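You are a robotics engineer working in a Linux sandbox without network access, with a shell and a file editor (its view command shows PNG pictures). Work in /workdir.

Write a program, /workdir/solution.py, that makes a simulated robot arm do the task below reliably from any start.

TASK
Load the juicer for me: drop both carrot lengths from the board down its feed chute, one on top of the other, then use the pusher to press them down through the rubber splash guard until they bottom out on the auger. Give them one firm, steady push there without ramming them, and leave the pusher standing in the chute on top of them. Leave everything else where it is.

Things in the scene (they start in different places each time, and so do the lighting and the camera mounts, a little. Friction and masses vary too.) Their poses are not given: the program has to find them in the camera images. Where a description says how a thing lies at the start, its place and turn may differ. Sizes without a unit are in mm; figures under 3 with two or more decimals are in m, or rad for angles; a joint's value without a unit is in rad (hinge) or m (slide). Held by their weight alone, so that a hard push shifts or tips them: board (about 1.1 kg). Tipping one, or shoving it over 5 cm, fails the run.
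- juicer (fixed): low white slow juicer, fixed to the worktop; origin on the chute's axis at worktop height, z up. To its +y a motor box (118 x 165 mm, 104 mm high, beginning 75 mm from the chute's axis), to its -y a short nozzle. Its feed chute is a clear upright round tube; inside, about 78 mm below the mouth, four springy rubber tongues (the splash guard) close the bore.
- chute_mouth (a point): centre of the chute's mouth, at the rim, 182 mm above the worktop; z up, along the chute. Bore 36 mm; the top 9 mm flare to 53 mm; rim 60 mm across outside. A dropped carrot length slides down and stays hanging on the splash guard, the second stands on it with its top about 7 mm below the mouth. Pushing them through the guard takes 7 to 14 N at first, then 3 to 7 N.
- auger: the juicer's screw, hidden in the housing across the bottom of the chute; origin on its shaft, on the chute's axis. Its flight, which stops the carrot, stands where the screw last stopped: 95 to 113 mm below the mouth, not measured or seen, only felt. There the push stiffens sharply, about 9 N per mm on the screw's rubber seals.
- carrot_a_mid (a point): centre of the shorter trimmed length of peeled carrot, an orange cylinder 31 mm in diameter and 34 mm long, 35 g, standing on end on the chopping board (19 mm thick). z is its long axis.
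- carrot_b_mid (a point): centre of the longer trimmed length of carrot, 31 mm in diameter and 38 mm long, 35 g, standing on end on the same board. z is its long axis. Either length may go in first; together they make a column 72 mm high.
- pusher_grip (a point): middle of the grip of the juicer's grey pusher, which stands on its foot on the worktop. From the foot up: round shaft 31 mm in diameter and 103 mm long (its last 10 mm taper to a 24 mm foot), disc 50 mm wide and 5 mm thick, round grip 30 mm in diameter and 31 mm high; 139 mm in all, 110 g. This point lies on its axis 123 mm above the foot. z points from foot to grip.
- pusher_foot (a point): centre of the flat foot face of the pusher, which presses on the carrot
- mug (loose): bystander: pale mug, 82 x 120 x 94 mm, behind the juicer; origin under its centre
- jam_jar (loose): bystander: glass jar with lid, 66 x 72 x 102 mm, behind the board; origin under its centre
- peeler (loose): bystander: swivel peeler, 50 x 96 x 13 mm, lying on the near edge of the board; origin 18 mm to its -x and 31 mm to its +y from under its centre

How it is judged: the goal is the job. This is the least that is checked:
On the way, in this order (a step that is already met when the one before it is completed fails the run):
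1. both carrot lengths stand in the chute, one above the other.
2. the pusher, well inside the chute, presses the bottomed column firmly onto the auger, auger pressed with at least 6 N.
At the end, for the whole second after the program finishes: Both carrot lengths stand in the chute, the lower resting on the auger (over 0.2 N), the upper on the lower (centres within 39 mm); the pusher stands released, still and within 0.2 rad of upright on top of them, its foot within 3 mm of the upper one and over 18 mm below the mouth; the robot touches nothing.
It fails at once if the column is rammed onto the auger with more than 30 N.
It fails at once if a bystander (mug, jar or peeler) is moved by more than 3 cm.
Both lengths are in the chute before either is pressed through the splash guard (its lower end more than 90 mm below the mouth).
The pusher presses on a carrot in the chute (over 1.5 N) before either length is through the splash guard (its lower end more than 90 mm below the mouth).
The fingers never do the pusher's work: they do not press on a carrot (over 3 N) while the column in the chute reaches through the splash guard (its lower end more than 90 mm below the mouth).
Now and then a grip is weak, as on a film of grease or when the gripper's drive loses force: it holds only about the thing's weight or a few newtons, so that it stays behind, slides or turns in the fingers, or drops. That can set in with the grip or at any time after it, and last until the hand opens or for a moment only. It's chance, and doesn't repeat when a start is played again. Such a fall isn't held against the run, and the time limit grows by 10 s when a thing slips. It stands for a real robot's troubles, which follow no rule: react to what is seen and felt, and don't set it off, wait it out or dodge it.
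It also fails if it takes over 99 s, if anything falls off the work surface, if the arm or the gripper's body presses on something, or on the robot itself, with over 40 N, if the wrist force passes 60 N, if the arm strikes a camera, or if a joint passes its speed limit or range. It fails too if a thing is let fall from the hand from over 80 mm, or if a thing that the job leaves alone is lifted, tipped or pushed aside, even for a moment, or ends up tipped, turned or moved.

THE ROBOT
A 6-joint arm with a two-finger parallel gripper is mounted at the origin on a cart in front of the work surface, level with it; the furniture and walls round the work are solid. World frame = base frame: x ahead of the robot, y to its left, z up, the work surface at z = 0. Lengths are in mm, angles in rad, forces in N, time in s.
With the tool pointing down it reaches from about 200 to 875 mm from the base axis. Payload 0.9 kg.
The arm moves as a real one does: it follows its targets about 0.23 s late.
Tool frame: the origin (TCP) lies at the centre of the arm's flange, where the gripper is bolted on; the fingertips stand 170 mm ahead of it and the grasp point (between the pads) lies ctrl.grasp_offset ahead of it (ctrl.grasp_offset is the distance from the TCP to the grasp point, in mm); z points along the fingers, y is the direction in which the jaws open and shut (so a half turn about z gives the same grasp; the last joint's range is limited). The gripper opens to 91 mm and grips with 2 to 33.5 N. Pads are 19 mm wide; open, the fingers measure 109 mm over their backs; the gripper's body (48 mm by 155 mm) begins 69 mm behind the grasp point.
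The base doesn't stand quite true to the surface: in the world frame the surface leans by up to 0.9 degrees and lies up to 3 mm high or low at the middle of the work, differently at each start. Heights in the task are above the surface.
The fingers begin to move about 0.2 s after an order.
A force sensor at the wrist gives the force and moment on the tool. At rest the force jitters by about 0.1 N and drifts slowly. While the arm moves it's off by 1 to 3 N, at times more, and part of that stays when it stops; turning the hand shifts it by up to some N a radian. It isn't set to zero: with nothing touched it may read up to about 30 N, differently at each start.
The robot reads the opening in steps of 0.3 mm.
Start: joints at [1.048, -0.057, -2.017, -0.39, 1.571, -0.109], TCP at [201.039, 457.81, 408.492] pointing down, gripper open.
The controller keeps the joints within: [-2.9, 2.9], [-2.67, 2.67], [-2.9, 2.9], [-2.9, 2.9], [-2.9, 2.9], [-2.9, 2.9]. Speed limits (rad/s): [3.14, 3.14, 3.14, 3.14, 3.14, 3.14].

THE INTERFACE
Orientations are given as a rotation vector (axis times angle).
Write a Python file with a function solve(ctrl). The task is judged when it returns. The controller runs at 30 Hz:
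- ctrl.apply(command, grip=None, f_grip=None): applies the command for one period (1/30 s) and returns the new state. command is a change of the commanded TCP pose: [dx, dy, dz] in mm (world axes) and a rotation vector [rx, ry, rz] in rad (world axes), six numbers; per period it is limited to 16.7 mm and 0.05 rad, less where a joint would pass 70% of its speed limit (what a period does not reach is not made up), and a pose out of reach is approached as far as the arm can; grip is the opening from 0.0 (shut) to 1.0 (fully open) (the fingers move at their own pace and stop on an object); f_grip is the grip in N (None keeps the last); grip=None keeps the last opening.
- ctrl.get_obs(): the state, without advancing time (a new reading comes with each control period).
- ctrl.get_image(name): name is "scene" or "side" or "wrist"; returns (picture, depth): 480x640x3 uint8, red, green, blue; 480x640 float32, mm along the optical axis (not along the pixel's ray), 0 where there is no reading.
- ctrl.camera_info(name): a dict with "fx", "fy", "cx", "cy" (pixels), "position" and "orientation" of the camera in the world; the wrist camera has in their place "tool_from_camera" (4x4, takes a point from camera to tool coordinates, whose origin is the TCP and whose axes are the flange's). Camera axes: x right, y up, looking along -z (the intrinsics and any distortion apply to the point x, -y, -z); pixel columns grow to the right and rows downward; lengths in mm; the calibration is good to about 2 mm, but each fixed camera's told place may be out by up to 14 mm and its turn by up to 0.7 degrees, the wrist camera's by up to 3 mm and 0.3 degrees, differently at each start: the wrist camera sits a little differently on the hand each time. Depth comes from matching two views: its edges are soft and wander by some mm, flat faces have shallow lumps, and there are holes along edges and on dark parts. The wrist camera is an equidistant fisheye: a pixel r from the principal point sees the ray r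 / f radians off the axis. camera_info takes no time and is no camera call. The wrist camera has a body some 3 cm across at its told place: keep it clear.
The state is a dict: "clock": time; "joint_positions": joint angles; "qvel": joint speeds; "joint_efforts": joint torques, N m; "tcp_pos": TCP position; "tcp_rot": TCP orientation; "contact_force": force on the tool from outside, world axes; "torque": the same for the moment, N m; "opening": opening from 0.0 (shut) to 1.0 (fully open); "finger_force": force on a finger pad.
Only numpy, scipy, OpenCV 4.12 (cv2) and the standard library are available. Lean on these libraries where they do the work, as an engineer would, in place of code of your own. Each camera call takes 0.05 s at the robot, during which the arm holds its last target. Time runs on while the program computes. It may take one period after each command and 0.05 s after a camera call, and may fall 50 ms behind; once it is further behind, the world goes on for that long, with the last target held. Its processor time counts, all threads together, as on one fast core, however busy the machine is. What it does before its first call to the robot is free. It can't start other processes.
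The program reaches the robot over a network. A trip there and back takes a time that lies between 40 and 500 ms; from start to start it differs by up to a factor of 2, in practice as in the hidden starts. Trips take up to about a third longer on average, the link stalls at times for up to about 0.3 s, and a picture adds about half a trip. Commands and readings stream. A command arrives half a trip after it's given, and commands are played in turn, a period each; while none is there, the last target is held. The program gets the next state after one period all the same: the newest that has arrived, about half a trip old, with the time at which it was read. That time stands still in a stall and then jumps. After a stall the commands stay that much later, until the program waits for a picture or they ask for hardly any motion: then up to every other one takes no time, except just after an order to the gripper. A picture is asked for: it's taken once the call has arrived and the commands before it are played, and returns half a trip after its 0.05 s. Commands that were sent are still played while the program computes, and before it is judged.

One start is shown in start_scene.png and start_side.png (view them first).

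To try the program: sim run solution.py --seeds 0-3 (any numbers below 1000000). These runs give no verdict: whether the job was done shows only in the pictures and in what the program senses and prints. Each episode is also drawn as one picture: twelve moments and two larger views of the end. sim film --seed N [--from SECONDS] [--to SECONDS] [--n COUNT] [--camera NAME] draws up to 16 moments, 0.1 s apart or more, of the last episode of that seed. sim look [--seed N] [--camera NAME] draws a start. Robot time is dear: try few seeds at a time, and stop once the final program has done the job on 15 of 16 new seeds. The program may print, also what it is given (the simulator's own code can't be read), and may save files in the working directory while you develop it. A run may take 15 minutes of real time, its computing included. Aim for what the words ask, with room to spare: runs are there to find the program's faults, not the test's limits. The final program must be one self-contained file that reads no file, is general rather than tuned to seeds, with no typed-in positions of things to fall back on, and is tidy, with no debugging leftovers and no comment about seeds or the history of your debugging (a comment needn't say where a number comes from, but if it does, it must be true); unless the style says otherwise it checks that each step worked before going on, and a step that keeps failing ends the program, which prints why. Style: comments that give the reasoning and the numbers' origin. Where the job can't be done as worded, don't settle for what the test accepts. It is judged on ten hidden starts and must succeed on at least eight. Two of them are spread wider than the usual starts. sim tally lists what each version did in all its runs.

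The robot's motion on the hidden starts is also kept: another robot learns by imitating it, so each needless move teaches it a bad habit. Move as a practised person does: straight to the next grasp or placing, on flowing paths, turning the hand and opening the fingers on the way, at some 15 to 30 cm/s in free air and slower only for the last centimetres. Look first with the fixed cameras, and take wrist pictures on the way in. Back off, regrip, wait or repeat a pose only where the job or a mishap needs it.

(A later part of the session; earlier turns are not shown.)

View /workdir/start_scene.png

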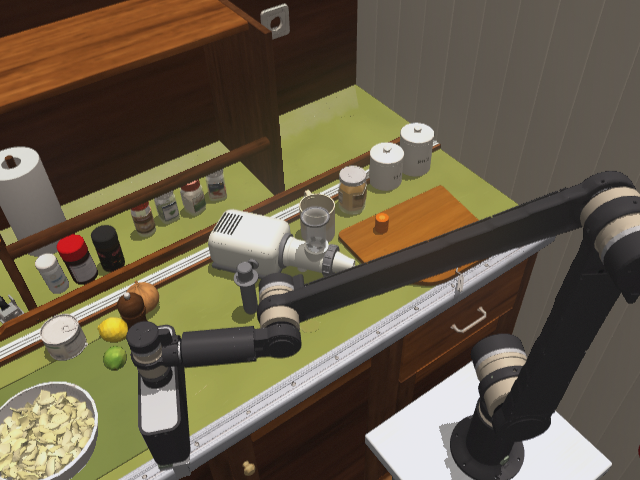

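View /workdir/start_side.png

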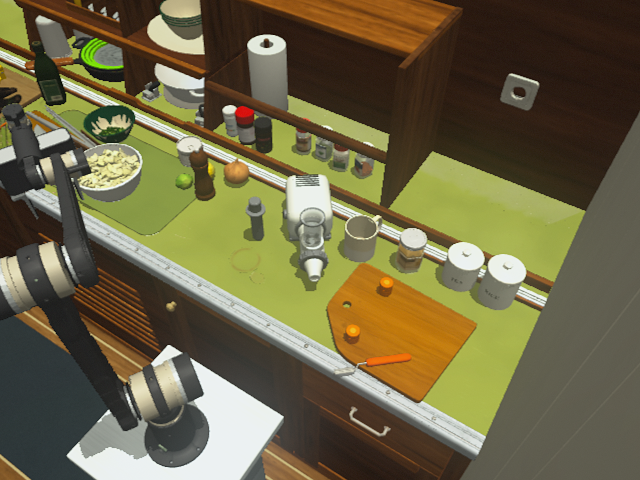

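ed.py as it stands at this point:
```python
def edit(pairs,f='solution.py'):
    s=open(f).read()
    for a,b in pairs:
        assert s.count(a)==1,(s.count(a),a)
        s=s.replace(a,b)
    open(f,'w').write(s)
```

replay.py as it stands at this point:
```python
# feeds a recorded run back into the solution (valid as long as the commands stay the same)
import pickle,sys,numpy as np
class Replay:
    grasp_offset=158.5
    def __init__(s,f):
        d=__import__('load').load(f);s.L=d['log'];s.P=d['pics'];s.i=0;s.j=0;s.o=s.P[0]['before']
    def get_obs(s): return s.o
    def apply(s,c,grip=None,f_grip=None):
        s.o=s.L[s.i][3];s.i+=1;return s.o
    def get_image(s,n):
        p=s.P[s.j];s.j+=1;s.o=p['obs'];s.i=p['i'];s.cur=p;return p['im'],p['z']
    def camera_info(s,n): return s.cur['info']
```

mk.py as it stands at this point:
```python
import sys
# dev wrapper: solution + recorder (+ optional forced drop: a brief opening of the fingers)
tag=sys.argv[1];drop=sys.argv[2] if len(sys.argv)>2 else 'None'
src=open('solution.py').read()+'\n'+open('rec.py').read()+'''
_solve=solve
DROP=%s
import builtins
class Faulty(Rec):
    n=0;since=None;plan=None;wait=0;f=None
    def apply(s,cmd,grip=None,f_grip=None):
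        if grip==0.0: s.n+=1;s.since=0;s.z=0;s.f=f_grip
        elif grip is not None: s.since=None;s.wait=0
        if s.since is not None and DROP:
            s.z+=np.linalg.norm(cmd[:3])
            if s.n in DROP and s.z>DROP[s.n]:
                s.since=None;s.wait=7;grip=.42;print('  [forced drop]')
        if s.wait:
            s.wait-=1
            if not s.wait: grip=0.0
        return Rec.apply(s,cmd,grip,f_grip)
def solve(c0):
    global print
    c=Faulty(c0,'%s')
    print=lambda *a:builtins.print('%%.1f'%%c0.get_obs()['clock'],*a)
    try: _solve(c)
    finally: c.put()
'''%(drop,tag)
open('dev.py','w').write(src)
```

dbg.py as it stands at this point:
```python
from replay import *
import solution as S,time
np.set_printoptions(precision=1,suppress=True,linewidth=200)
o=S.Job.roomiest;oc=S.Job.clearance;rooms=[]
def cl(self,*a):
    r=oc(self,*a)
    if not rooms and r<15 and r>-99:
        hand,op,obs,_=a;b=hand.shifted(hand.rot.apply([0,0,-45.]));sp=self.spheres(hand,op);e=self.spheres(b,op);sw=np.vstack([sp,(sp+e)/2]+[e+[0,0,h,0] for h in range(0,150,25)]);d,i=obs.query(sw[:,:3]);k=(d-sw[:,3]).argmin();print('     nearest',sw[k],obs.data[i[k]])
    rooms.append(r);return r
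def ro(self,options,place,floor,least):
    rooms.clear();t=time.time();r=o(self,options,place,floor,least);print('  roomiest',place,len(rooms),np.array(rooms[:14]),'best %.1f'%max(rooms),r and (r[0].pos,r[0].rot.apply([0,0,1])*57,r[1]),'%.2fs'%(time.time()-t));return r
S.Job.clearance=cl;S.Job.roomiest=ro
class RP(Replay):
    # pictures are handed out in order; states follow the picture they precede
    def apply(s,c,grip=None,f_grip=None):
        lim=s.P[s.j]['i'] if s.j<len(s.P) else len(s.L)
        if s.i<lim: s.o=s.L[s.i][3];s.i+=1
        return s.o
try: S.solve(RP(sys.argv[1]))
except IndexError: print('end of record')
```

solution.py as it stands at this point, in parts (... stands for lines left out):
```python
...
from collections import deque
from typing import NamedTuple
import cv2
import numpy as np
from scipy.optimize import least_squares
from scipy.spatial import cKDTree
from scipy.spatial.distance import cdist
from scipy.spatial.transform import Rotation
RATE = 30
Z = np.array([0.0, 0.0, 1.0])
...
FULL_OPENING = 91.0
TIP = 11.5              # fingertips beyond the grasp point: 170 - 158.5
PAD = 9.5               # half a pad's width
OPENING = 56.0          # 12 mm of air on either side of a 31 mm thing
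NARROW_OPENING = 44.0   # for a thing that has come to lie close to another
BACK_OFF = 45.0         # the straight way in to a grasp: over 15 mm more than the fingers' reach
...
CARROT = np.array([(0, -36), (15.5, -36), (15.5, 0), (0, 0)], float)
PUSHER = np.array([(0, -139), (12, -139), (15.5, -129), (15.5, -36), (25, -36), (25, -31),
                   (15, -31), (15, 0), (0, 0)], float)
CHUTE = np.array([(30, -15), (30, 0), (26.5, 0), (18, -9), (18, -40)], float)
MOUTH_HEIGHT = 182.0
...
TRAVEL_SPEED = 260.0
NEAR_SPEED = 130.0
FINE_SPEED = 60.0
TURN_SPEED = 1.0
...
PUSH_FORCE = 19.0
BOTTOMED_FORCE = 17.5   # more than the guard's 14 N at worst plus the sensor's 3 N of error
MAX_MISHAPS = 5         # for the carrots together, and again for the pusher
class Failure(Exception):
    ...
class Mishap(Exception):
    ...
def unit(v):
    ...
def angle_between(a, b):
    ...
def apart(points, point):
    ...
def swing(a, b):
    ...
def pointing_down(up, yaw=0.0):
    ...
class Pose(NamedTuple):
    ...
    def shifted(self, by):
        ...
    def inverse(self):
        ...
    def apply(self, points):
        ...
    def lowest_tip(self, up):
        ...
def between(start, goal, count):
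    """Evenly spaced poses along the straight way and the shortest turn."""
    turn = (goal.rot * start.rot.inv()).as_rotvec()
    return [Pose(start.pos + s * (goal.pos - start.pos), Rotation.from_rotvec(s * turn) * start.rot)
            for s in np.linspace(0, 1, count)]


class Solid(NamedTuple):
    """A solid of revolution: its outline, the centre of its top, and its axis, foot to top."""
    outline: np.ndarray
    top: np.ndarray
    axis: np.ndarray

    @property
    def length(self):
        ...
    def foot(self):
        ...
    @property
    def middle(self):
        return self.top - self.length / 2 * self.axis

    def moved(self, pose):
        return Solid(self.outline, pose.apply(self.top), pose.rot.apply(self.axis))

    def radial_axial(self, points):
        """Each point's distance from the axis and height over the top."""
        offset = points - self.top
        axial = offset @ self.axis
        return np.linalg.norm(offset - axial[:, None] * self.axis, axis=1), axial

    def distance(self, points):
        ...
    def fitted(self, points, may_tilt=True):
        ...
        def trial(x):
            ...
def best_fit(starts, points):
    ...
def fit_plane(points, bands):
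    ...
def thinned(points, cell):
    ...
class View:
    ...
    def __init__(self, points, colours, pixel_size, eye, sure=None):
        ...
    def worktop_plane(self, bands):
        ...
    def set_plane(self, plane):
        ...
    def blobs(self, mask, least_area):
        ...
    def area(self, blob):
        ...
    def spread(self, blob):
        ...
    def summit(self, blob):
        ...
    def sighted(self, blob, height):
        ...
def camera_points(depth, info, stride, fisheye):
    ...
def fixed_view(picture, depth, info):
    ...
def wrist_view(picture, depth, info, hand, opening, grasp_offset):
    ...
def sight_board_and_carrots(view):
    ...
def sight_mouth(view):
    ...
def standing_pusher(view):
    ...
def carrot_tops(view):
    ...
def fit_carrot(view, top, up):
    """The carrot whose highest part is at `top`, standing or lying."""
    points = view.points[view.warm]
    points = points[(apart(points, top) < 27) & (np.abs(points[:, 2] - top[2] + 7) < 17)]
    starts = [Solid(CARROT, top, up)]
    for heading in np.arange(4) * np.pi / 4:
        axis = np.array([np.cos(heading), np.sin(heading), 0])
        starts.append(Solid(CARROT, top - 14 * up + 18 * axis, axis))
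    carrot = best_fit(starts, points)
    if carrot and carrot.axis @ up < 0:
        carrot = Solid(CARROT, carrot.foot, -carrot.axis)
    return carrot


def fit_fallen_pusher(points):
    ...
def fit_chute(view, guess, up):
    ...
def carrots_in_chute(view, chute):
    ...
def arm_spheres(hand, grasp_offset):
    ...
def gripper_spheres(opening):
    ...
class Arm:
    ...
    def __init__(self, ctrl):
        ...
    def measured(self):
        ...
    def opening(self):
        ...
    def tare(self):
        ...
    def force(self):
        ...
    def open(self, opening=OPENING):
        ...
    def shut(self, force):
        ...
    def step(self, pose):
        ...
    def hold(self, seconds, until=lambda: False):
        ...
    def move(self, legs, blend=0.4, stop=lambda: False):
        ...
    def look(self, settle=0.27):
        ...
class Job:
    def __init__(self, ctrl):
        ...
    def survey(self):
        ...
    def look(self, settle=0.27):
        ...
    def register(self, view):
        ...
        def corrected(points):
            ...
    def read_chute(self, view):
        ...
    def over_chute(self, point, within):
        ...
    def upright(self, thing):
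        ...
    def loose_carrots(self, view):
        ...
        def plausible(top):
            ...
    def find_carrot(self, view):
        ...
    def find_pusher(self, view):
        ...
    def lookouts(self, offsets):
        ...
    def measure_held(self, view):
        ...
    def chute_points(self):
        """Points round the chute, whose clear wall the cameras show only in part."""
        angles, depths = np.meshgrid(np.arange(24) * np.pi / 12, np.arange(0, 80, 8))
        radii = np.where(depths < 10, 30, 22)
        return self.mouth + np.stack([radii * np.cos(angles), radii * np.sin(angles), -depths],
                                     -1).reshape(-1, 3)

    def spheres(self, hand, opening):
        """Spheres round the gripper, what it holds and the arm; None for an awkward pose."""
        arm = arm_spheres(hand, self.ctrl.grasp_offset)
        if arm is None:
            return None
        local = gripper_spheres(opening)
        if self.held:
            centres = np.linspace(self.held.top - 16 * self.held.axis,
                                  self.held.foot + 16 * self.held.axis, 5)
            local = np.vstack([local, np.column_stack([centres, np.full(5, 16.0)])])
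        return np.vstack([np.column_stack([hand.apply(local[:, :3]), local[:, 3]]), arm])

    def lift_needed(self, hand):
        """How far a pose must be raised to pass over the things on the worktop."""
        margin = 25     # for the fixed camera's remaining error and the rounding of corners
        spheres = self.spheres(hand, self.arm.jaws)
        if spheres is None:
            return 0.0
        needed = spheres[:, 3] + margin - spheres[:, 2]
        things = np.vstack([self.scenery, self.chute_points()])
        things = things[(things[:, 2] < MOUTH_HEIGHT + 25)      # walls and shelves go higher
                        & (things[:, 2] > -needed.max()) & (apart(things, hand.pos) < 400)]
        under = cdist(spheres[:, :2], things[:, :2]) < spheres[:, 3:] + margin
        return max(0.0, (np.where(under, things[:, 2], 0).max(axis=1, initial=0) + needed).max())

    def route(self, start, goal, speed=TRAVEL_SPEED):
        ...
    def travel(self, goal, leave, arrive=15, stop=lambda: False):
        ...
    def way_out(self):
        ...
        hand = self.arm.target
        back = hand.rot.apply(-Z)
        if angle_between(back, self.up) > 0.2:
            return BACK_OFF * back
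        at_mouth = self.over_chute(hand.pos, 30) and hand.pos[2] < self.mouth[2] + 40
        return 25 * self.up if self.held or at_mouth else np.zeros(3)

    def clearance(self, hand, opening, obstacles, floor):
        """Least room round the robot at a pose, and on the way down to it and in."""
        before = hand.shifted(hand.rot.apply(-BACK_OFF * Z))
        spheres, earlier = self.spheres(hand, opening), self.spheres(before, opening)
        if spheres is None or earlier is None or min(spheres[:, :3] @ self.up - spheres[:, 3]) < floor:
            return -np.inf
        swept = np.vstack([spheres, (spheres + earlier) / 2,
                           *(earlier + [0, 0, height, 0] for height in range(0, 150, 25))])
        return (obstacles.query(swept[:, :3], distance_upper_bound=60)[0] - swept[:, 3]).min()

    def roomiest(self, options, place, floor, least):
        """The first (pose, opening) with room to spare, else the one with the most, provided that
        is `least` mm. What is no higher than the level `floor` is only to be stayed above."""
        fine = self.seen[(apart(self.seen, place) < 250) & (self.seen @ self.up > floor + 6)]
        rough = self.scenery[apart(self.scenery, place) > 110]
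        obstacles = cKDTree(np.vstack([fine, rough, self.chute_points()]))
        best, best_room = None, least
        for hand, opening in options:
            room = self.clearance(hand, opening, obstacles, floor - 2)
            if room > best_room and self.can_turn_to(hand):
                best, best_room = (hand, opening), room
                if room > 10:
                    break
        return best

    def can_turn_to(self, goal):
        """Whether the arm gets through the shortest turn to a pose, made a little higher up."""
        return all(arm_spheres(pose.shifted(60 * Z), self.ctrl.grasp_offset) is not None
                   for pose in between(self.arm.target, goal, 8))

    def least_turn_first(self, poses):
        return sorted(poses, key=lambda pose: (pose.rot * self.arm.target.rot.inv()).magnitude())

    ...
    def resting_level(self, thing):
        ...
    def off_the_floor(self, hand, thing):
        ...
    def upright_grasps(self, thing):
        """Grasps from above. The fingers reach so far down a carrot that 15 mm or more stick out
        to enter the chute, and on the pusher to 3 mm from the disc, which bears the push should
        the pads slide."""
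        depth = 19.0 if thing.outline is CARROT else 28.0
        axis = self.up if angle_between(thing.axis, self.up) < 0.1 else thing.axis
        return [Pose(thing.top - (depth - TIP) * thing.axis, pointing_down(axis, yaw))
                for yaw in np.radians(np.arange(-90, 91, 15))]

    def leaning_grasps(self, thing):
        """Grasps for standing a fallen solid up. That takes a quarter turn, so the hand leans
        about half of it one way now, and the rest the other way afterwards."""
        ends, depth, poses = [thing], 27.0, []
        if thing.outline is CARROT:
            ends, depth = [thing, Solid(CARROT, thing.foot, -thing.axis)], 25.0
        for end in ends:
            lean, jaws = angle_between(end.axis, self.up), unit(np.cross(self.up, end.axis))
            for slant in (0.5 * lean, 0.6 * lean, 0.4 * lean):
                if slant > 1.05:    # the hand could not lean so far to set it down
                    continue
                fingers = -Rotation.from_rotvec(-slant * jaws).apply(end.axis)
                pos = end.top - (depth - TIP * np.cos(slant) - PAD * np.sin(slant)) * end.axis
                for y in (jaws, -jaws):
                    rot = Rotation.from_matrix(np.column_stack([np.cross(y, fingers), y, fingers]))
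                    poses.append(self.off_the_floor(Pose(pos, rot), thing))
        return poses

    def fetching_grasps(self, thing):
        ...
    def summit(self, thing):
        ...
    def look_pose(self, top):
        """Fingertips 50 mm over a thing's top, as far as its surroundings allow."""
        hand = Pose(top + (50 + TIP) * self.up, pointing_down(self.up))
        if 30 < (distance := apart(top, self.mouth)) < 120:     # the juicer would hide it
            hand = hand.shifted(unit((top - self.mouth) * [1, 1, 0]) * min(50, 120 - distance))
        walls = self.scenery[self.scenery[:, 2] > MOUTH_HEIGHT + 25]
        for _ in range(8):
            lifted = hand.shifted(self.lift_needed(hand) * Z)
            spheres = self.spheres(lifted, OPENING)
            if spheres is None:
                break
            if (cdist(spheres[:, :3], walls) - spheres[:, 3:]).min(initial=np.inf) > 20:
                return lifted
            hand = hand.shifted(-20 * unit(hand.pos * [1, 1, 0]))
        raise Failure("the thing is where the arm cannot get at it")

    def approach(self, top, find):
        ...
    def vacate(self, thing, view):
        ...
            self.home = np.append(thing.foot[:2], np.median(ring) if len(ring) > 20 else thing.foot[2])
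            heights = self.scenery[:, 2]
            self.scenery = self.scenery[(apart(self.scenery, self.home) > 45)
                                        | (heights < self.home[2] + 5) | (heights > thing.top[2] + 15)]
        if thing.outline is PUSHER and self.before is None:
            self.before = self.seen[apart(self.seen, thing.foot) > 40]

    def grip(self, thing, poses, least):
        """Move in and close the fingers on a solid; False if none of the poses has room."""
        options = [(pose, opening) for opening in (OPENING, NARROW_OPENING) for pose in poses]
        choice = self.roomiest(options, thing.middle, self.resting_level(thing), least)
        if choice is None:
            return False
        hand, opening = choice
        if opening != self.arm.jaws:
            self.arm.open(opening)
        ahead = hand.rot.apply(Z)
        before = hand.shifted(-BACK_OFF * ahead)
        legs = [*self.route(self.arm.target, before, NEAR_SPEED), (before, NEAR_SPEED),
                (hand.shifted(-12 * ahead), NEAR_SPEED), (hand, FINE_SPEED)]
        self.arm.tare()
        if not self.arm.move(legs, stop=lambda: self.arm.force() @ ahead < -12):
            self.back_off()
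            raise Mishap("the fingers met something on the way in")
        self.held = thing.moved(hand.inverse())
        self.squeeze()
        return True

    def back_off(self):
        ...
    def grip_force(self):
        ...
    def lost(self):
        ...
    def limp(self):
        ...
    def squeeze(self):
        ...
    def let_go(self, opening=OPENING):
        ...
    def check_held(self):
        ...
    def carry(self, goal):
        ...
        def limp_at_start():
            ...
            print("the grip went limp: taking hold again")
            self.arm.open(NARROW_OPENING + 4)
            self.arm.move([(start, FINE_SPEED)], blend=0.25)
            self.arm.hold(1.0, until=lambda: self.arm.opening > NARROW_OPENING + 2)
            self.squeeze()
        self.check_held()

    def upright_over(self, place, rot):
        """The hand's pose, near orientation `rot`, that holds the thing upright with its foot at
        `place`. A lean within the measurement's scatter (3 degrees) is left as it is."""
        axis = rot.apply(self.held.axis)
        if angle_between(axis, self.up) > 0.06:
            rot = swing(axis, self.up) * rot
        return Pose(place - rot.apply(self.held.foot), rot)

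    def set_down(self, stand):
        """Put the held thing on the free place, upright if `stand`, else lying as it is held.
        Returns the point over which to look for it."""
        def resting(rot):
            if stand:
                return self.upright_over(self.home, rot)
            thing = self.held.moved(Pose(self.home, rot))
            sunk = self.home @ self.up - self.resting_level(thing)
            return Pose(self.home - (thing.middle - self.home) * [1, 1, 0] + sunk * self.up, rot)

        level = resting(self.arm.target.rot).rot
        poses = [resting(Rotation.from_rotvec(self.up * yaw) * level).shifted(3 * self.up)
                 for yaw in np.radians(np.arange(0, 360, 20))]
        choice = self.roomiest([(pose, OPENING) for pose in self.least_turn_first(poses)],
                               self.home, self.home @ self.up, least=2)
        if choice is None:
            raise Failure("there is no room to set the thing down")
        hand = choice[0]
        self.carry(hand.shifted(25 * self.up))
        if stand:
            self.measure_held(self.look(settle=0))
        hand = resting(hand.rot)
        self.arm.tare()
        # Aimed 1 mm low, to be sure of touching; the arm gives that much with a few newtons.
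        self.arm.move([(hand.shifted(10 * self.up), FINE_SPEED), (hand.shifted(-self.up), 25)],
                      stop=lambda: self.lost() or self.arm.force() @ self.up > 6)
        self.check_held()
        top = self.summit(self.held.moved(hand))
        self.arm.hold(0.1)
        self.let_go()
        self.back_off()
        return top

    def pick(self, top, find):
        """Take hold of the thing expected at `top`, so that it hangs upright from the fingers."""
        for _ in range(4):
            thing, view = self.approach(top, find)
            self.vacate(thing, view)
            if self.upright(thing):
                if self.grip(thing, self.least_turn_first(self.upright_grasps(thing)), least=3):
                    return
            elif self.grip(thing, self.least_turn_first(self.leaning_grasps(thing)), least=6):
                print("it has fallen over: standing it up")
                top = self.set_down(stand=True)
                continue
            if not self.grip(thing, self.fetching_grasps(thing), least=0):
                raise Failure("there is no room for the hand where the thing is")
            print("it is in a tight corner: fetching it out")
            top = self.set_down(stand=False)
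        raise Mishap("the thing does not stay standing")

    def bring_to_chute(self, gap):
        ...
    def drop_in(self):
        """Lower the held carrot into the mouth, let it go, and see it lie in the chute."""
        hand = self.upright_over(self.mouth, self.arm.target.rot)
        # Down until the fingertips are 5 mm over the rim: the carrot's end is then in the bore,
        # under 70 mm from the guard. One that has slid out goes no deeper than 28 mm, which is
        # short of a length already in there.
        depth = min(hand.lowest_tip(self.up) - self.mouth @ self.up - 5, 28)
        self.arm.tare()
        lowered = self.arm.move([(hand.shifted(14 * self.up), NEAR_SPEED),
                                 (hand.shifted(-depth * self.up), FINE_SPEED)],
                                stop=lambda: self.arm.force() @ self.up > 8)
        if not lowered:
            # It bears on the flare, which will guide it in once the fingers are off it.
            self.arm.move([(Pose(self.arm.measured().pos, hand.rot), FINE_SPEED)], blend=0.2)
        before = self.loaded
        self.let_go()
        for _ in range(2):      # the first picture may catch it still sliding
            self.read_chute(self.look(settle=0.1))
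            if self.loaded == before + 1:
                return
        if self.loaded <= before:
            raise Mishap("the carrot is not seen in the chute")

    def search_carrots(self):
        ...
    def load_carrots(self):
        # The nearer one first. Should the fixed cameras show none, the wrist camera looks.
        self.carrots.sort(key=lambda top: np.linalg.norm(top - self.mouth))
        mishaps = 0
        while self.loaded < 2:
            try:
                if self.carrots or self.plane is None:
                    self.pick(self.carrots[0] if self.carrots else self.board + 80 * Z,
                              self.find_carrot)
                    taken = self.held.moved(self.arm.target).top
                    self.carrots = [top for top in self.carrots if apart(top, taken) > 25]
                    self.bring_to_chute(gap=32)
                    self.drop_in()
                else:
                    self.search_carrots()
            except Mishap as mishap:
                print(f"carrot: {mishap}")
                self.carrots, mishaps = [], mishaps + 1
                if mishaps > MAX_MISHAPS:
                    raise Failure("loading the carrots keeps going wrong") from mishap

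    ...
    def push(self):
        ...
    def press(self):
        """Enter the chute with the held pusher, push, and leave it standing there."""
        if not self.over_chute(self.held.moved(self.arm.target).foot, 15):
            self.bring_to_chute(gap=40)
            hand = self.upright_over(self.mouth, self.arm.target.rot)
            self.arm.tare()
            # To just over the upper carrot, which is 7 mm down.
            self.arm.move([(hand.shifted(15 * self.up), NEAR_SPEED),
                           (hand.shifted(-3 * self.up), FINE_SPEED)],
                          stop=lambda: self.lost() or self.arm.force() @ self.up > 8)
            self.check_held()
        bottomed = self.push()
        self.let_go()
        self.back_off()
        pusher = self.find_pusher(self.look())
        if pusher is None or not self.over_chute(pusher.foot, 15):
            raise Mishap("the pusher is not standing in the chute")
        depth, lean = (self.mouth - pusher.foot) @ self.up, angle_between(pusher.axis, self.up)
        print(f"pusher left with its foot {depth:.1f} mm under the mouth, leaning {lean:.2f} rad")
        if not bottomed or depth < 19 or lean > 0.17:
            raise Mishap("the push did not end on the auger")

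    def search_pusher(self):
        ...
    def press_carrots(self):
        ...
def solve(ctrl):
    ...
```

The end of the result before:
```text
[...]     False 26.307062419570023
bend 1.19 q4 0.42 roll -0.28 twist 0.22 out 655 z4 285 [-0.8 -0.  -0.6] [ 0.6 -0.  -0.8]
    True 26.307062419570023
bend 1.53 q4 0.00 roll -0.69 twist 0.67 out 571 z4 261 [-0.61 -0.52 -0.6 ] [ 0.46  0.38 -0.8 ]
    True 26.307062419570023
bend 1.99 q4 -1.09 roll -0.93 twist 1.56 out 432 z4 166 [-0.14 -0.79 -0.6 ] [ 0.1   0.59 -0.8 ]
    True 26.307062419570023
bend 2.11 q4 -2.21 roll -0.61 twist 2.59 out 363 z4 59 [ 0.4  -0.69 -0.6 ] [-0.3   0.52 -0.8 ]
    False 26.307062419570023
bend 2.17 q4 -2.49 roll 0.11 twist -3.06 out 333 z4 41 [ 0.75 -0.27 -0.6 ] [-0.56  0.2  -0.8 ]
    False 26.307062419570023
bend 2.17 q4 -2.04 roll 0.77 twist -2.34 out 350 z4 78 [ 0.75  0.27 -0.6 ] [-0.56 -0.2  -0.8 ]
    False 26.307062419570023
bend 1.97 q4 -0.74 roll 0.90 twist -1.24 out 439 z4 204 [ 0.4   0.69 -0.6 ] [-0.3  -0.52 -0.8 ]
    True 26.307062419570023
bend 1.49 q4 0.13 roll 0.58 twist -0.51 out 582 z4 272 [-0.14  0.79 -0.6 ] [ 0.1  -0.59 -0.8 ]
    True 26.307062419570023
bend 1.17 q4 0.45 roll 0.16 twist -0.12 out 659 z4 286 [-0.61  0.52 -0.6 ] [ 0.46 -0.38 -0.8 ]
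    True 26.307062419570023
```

```bash
cd /workdir; cat > d3.py <<'E'
exec(open('dbg.py').read().split("class RP")[0])
def cl2(self,hand,op,obs,floor):
    r=oc(self,hand,op,obs,floor);rooms.append(r)
    if self.held:
        sp=self.spheres(hand,op);print(hand.pos,hand.rot.apply([0,0,57.]),hand.rot.apply([57.,0,0]),None if sp is None else ((sp[:,:3]@self.up-sp[:,3]).min()-floor,(sp[:,:3]@self.up-sp[:,3]).argmin(),len(sp)))
    return r
S.Job.clearance=cl2
exec("class RP"+open('dbg.py').read().split("class RP")[1])
E
python3 d3.py data/e_221388622.pkl
```

```text
  roomiest [ 428.9 -222.1   36.5] 1 [31.3] best 31.3 (array([ 429. , -221.9,   47. ]), array([ -0.3,  -0. , -57. ]), 56.0) 0.01s
carrot: the thing slipped out of the fingers
  roomiest [382.3 -18.1  16.4] 2 [-21.   19.5] best 19.5 (array([378.4, -24.3,  19.5]), array([ 17.6,  28.6, -46. ]), 56.0) 0.01s
it has fallen over: standing it up
[ 427.2 -225.1   30. ] [24.7 39.4 33. ] [-17.3 -28.1  46.5] None
[ 426.4 -224.3   30. ] [36.7 28.6 32.9] [-25.8 -20.4  46.5] None
[ 428.2 -225.5   30. ] [ 9.8 45.4 33.1] [ -6.6 -32.4  46.4] None
[ 429.4 -225.5   30. ] [-6.3 45.9 33.2] [  4.9 -32.8  46.4] None
[ 425.8 -223.3   30. ] [44.3 14.4 32.9] [-31.2 -10.3  46.6] None
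[ 430.4 -225.2   30. ] [-21.6  40.9  33.2] [ 15.8 -29.2  46.3] None
[ 425.7 -222.2   30. ] [46.6 -1.6 32.9] [-32.8   1.1  46.6] None
[ 431.3 -224.5   30. ] [-34.3  31.   33.3] [ 24.9 -22.1  46.2] None
[ 425.9 -221.1   30. ] [ 43.2 -17.4  32.9] [-30.4  12.4  46.6] None
[ 426.5 -220.1   30. ] [ 34.7 -31.   32.9] [-24.4  22.1  46.5] None
[ 431.9 -223.5   30. ] [-42.8  17.4  33.4] [ 31.  -12.4  46.2] None
[ 432.2 -222.4   30. ] [-46.2   1.6  33.4] [33.4 -1.1 46.2] None
[ 427.4 -219.4   30. ] [ 22.  -40.9  33. ] [-15.3  29.2  46.5] None
[ 432.  -221.3   30. ] [-43.9 -14.4  33.4] [31.8 10.3 46.2] None
[ 428.5 -219.1   30. ] [  6.7 -45.9  33.1] [-4.4 32.8 46.4] None
[ 431.5 -220.3   30. ] [-36.3 -28.6  33.3] [26.4 20.4 46.2] None
[ 429.6 -219.1   30. ] [ -9.4 -45.4  33.2] [ 7.1 32.4 46.3] None
[ 430.6 -219.5   30. ] [-24.4 -39.4  33.3] [17.8 28.1 46.3] None
  roomiest [ 428.8 -222.3   16.4] 18 [-inf -inf -inf -inf -inf -inf -inf -inf -inf -inf -inf -inf -inf -inf] best -inf None 0.02s
stopped: there is no room to set the thing down
```

```bash
cd /workdir; python3 - <<'E'
from ed import edit
s=open('solution.py').read()
a=s.index('    def upright_over(self');b=s.index('        self.carry(hand.shifted(25 * self.up))')
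s=s[:a]+'''    def upright_over(self, place, rot, held):
        """The hand's pose, near orientation `rot`, that holds a solid upright with its foot at
        `place`. A lean within the measurement's scatter (3 degrees) is left as it is."""
        axis = rot.apply(held.axis)
        if angle_between(axis, self.up) > 0.06:
            rot = swing(axis, self.up) * rot
        return Pose(place - rot.apply(held.foot), rot)

    def resting_pose(self, rot, held, stand):
        """The hand's pose with a solid on the free place: upright if `stand`, else as it is held."""
        if stand:
            return self.upright_over(self.home, rot, held)
        thing = held.moved(Pose(self.home, rot))
        sunk = self.home @ self.up - self.resting_level(thing)
        return Pose(self.home - (thing.middle - self.home) * [1, 1, 0] + sunk * self.up, rot)

    def placing(self, start, held, stand):
        """A resting pose with room for the robot, to be reached from `start`; None if there is none."""
        rot = self.resting_pose(start.rot, held, stand).rot
        poses = [self.resting_pose(Rotation.from_rotvec(self.up * yaw) * rot, held, stand)
                 .shifted(3 * self.up) for yaw in np.radians(np.arange(0, 360, 20))]
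        choice = self.roomiest([(pose, OPENING) for pose in least_turn_first(poses, start)],
                               self.home, self.home @ self.up, 2, held,
                               usable=lambda hand: self.can_turn(start, hand))
        return choice and choice[0]

    def set_down(self, stand):
        """Put the held thing on the free place. Returns the point over which to look for it."""
        hand = self.placing(self.arm.target, self.held, stand)
        if hand is None:
            raise Failure("there is no room to set the thing down")
'''+s[b:]
open('solution.py','w').write(s)
edit([
('hand = resting(hand.rot)','hand = self.resting_pose(hand.rot, self.held, stand)'),
('''    def spheres(self, hand, opening):''','''    def spheres(self, hand, opening, held):'''),
('''        if self.held:
            centres = np.linspace(self.held.top - 16 * self.held.axis,
                                  self.held.foot + 16 * self.held.axis, 5)
''','''        if held:
            centres = np.linspace(held.top - 16 * held.axis, held.foot + 16 * held.axis, 5)
'''),
('self.spheres(hand, self.arm.jaws)','self.spheres(hand, self.arm.jaws, self.held)'),
('self.spheres(lifted, OPENING)','self.spheres(lifted, OPENING, None)'),
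('def clearance(self, hand, opening, obstacles, floor):','def clearance(self, hand, opening, held, obstacles, floor):'),
('self.spheres(hand, opening), self.spheres(before, opening)','self.spheres(hand, opening, held), self.spheres(before, opening, held)'),
('''    def roomiest(self, options, place, floor, least):
        """The first (pose, opening) with room to spare, else the one with the most, provided that
        is `least` mm. What is no higher than the level `floor` is only to be stayed above."""''','''    def roomiest(self, options, place, floor, least, held, usable):
        """The first usable (pose, opening) with room to spare, else the one with the most, if that
        is `least` mm. What is no higher than the level `floor` is only to be stayed above."""'''),
('self.clearance(hand, opening, obstacles, floor - 2)','self.clearance(hand, opening, held, obstacles, floor - 2)'),
('room > best_room and self.can_turn_to(hand)','room > best_room and usable(hand)'),
('def can_turn_to(self, goal):','def can_turn(self, start, goal):'),
('the shortest turn to a pose, made a little higher up','the shortest turn between two poses, a little higher up'),
('''between(self.arm.target, goal, 8))

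    def least_turn_first(self, poses):
        return sorted(poses, key=lambda pose: (pose.rot * self.arm.target.rot.inv()).magnitude())
''','''between(start, goal, 8))
'''),
('''class Solid(NamedTuple):''','''def least_turn_first(poses, start):
    return sorted(poses, key=lambda pose: (pose.rot * start.rot.inv()).magnitude())


class Solid(NamedTuple):'''),
('''    def radial_axial(self, points):''','''    def facing(self, direction):
        """A carrot's ends are alike: call that one the top which points more along `direction`."""
        turned = self.outline is CARROT and self.axis @ direction < 0
        return Solid(CARROT, self.foot, -self.axis) if turned else self

    def in_hand(self, hand):
        return self.moved(hand.inverse()).facing(-Z)

    def radial_axial(self, points):'''),
('''    if carrot and carrot.axis @ up < 0:
        carrot = Solid(CARROT, carrot.foot, -carrot.axis)
    return carrot
''','''    return carrot and carrot.facing(up)
'''),
('[thing, Solid(CARROT, thing.foot, -thing.axis)], 25.0','[thing, thing.facing(-thing.axis)], 25.0'),
('''    def grip(self, thing, poses, least):
        """Move in and close the fingers on a solid; False if none of the poses has room."""
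        options = [(pose, opening) for opening in (OPENING, NARROW_OPENING) for pose in poses]
        choice = self.roomiest(options, thing.middle, self.resting_level(thing), least)
''','''    def grip(self, thing, poses, least, stand=None):
        """Move in and close the fingers on a solid; False if none of the poses has room. If it is
        to be set down again (`stand` True or False), there must be room for that too."""
        def usable(hand):
            return self.can_turn(self.arm.target, hand) and (
                stand is None or self.placing(hand, thing.in_hand(hand), stand) is not None)

        options = [(pose, opening) for opening in (OPENING, NARROW_OPENING) for pose in poses]
        choice = self.roomiest(options, thing.middle, self.resting_level(thing), least, None, usable)
'''),
('self.held = thing.moved(hand.inverse())','self.held = thing.in_hand(hand)'),
('self.least_turn_first(self.upright_grasps(thing)), least=3','self.upright_grasps(thing), least=3'),
('self.least_turn_first(self.leaning_grasps(thing)), least=6','self.leaning_grasps(thing), least=6, stand=True'),
('self.fetching_grasps(thing), least=0','self.fetching_grasps(thing), least=0, stand=False'),
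('''        return [Pose(thing.top - (depth - TIP) * thing.axis, pointing_down(axis, yaw))
                for yaw in np.radians(np.arange(-90, 91, 15))]
''','''        poses = [Pose(thing.top - (depth - TIP) * thing.axis, pointing_down(axis, yaw))
                 for yaw in np.radians(np.arange(-90, 91, 15))]
        return least_turn_first(poses, self.arm.target)
'''),
('''                    poses.append(self.off_the_floor(Pose(pos, rot), thing))
        return poses
''','''                    poses.append(self.off_the_floor(Pose(pos, rot), thing))
        return least_turn_first(poses, self.arm.target)
'''),
('''        hand = self.upright_over(self.mouth, self.arm.target.rot)
        # Down''','''        hand = self.upright_over(self.mouth, self.arm.target.rot, self.held)
        # Down'''),
('''            hand = self.upright_over(self.mouth, self.arm.target.rot)
''','''            hand = self.upright_over(self.mouth, self.arm.target.rot, self.held)
'''),
('self.pick(self.carrots[0] if','self.pick(self.carrots.pop(0) if'),
])
open('dbg.py','w').write('''from replay import *
import solution as S,time
np.set_printoptions(precision=1,suppress=True,linewidth=200)
o=S.Job.roomiest;oc=S.Job.clearance;st=[]
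def cl(self,*a):
    r=oc(self,*a);st[-1].append(r);return r
def ro(self,options,place,*a,**k):
    st.append([]);t=time.time();r=o(self,options,place,*a,**k);rooms=st.pop();print('  '*(1+len(st))+'roomiest',place,len(rooms),np.array(rooms[:12]),'best %.1f'%max(rooms,default=-99),r and (r[0].pos,r[0].rot.apply([0,0,1])*57,r[1]),'%.2fs'%(time.time()-t));return r
S.Job.clearance=cl;S.Job.roomiest=ro
class RP(Replay):
    def apply(s,c,grip=None,f_grip=None):
        lim=s.P[s.j]['i'] if s.j<len(s.P) else len(s.L)
        if s.i<lim: s.o=s.L[s.i][3];s.i+=1
        return s.o
if __name__=='__main__':
  try: S.solve(RP(sys.argv[1]))
  except IndexError: print('end of record')
''')
E
for f in data/e_221388197.pkl data/e_221388622.pkl; do OMP_NUM_THREADS=1 python3 dbg.py $f; done
python3 mk.py f "{3:150}"; sim run dev.py --seeds 10-12
```

```text
  roomiest [ 558.3 -208.2   33.1] 1 [inf] best inf (array([ 558.3, -208.5,   43.6]), array([  0.2,   0.7, -57. ]), 56.0) 0.01s
carrot: the thing slipped out of the fingers
  roomiest [532.  -61.4  15.4] 24 [ -8.1 -37.2 -37.2  -8.1  -inf -30.9 -30.9   3.1  -inf -30.4 -30.4  -1.4] best 3.1 None 0.05s
    roomiest [ 558.3 -207.6   12.8] 1 [40.5] best 40.5 (array([ 558.2, -207.8,   31.3]), array([  0.2,   0.7, -57. ]), 56.0) 0.01s
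    roomiest [ 558.3 -207.6   12.8] 1 [23.8] best 23.8 (array([ 558.2, -207.8,   33.3]), array([-13.9,   0.8, -55.3]), 56.0) 0.01s
  roomiest [532.  -61.4  15.4] 12 [-10.3  -8.9  -9.9  -inf  -inf  -inf -10.3  -5.9  -8.9   0.4  -6.7  11.6] best 11.6 (array([532. , -61.4,  17.3]), array([-13.9,   0.8, -55.3]), 56.0) 0.05s
it is in a tight corner: fetching it out
  roomiest [ 558.3 -207.6   12.8] 1 [23.8] best 23.8 (array([ 558.2, -207.8,   33.3]), array([-13.9,   0.8, -55.3]), 56.0) 0.01s
    roomiest [ 558.3 -207.6   12.8] 12 [-34.7 -16.5  -3.1  -inf  -inf  -inf  -inf  -inf  -inf  -inf  -inf   inf] best inf (array([ 555.3, -209.6,   41.1]), array([ 40.1,  23.8, -32.8]), 56.0) 0.02s
  roomiest [ 559.7 -209.    30.8] 1 [11.6] best 11.6 (array([ 559.7, -216.5,   33.9]), array([ -0.1,  34.3, -45.5]), 56.0) 0.03s
it has fallen over: standing it up
  roomiest [ 558.3 -207.6   12.8] 12 [-34.7 -16.5  -3.1  -inf  -inf  -inf  -inf  -inf  -inf  -inf  -inf   inf] best inf (array([ 555.3, -209.6,   41.1]), array([ 40.1,  23.8, -32.8]), 56.0) 0.02s
end of record
  roomiest [ 428.9 -222.1   36.5] 1 [31.3] best 31.3 (array([ 429. , -221.9,   47. ]), array([ -0.3,  -0. , -57. ]), 56.0) 0.01s
carrot: the thing slipped out of the fingers
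    roomiest [ 428.8 -222.3   16.4] 1 [24.6] best 24.6 (array([ 430.7, -219.5,   44.8]), array([-24.7, -39.4, -33. ]), 56.0) 0.01s
  roomiest [382.3 -18.1  16.4] 2 [-21.   19.5] best 19.5 (array([378.4, -24.3,  19.5]), array([ 17.6,  28.6, -46. ]), 56.0) 0.02s
it has fallen over: standing it up
  roomiest [ 428.8 -222.3   16.4] 1 [24.6] best 24.6 (array([ 430.7, -219.5,   44.8]), array([-24.7, -39.4, -33. ]), 56.0) 0.01s
end of record
seed 10: stopped at 40.30 s: the force at the wrist passed 60 N (40.3 s, 0.72 s of it while the program computed)
  peaks (forces smoothed over 0.04 s; joint_speed as a share of its limit): {'wrist_N': 62.2, 'joint_speed': 0.34}
  printed:
    /workdir/data/f_221663693.pkl
    24.6   [forced drop]
    25.9 pusher: the thing slipped out of the fingers
    35.5 pusher: the thing is not where it was expected
seed 11: ran (62.13 s, 1.69 s of it while the program computed)
  peaks (forces smoothed over 0.04 s; joint_speed as a share of its limit): {'wrist_N': 1.55, 'joint_speed': 0.24}
  printed:
    /workdir/data/f_221663937.pkl
    26.0   [forced drop]
    27.2 pusher: the thing slipped out of the fingers
    31.0 pusher: the thing is not where it was expected
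    37.7 pusher: the thing is not where it was expected
    44.6 pusher: the thing is not where it was expected
    54.2 pusher: the thing is not where it was expected
    60.8 pusher: the thing is not where it was expected
    60.8 stopped: pressing the carrots down keeps going wrong
seed 12: ran (35.96 s, 0.91 s of it while the program computed)
  peaks (forces smoothed over 0.04 s; joint_speed as a share of its limit): {'wrist_N': 1.96, 'joint_speed': 0.24}
  printed:
    /workdir/data/f_221663801.pkl
    24.2   [forced drop]
    25.5 pusher: the thing slipped out of the fingers
    34.6 stopped: there is no room for the hand where the thing is
seed 10 drawn, picture: /workdir/pics/film_26_10.png
seed 11 drawn, picture: /workdir/pics/film_26_11.png
seed 12 drawn, picture: /workdir/pics/film_26_12.png
3 run
```

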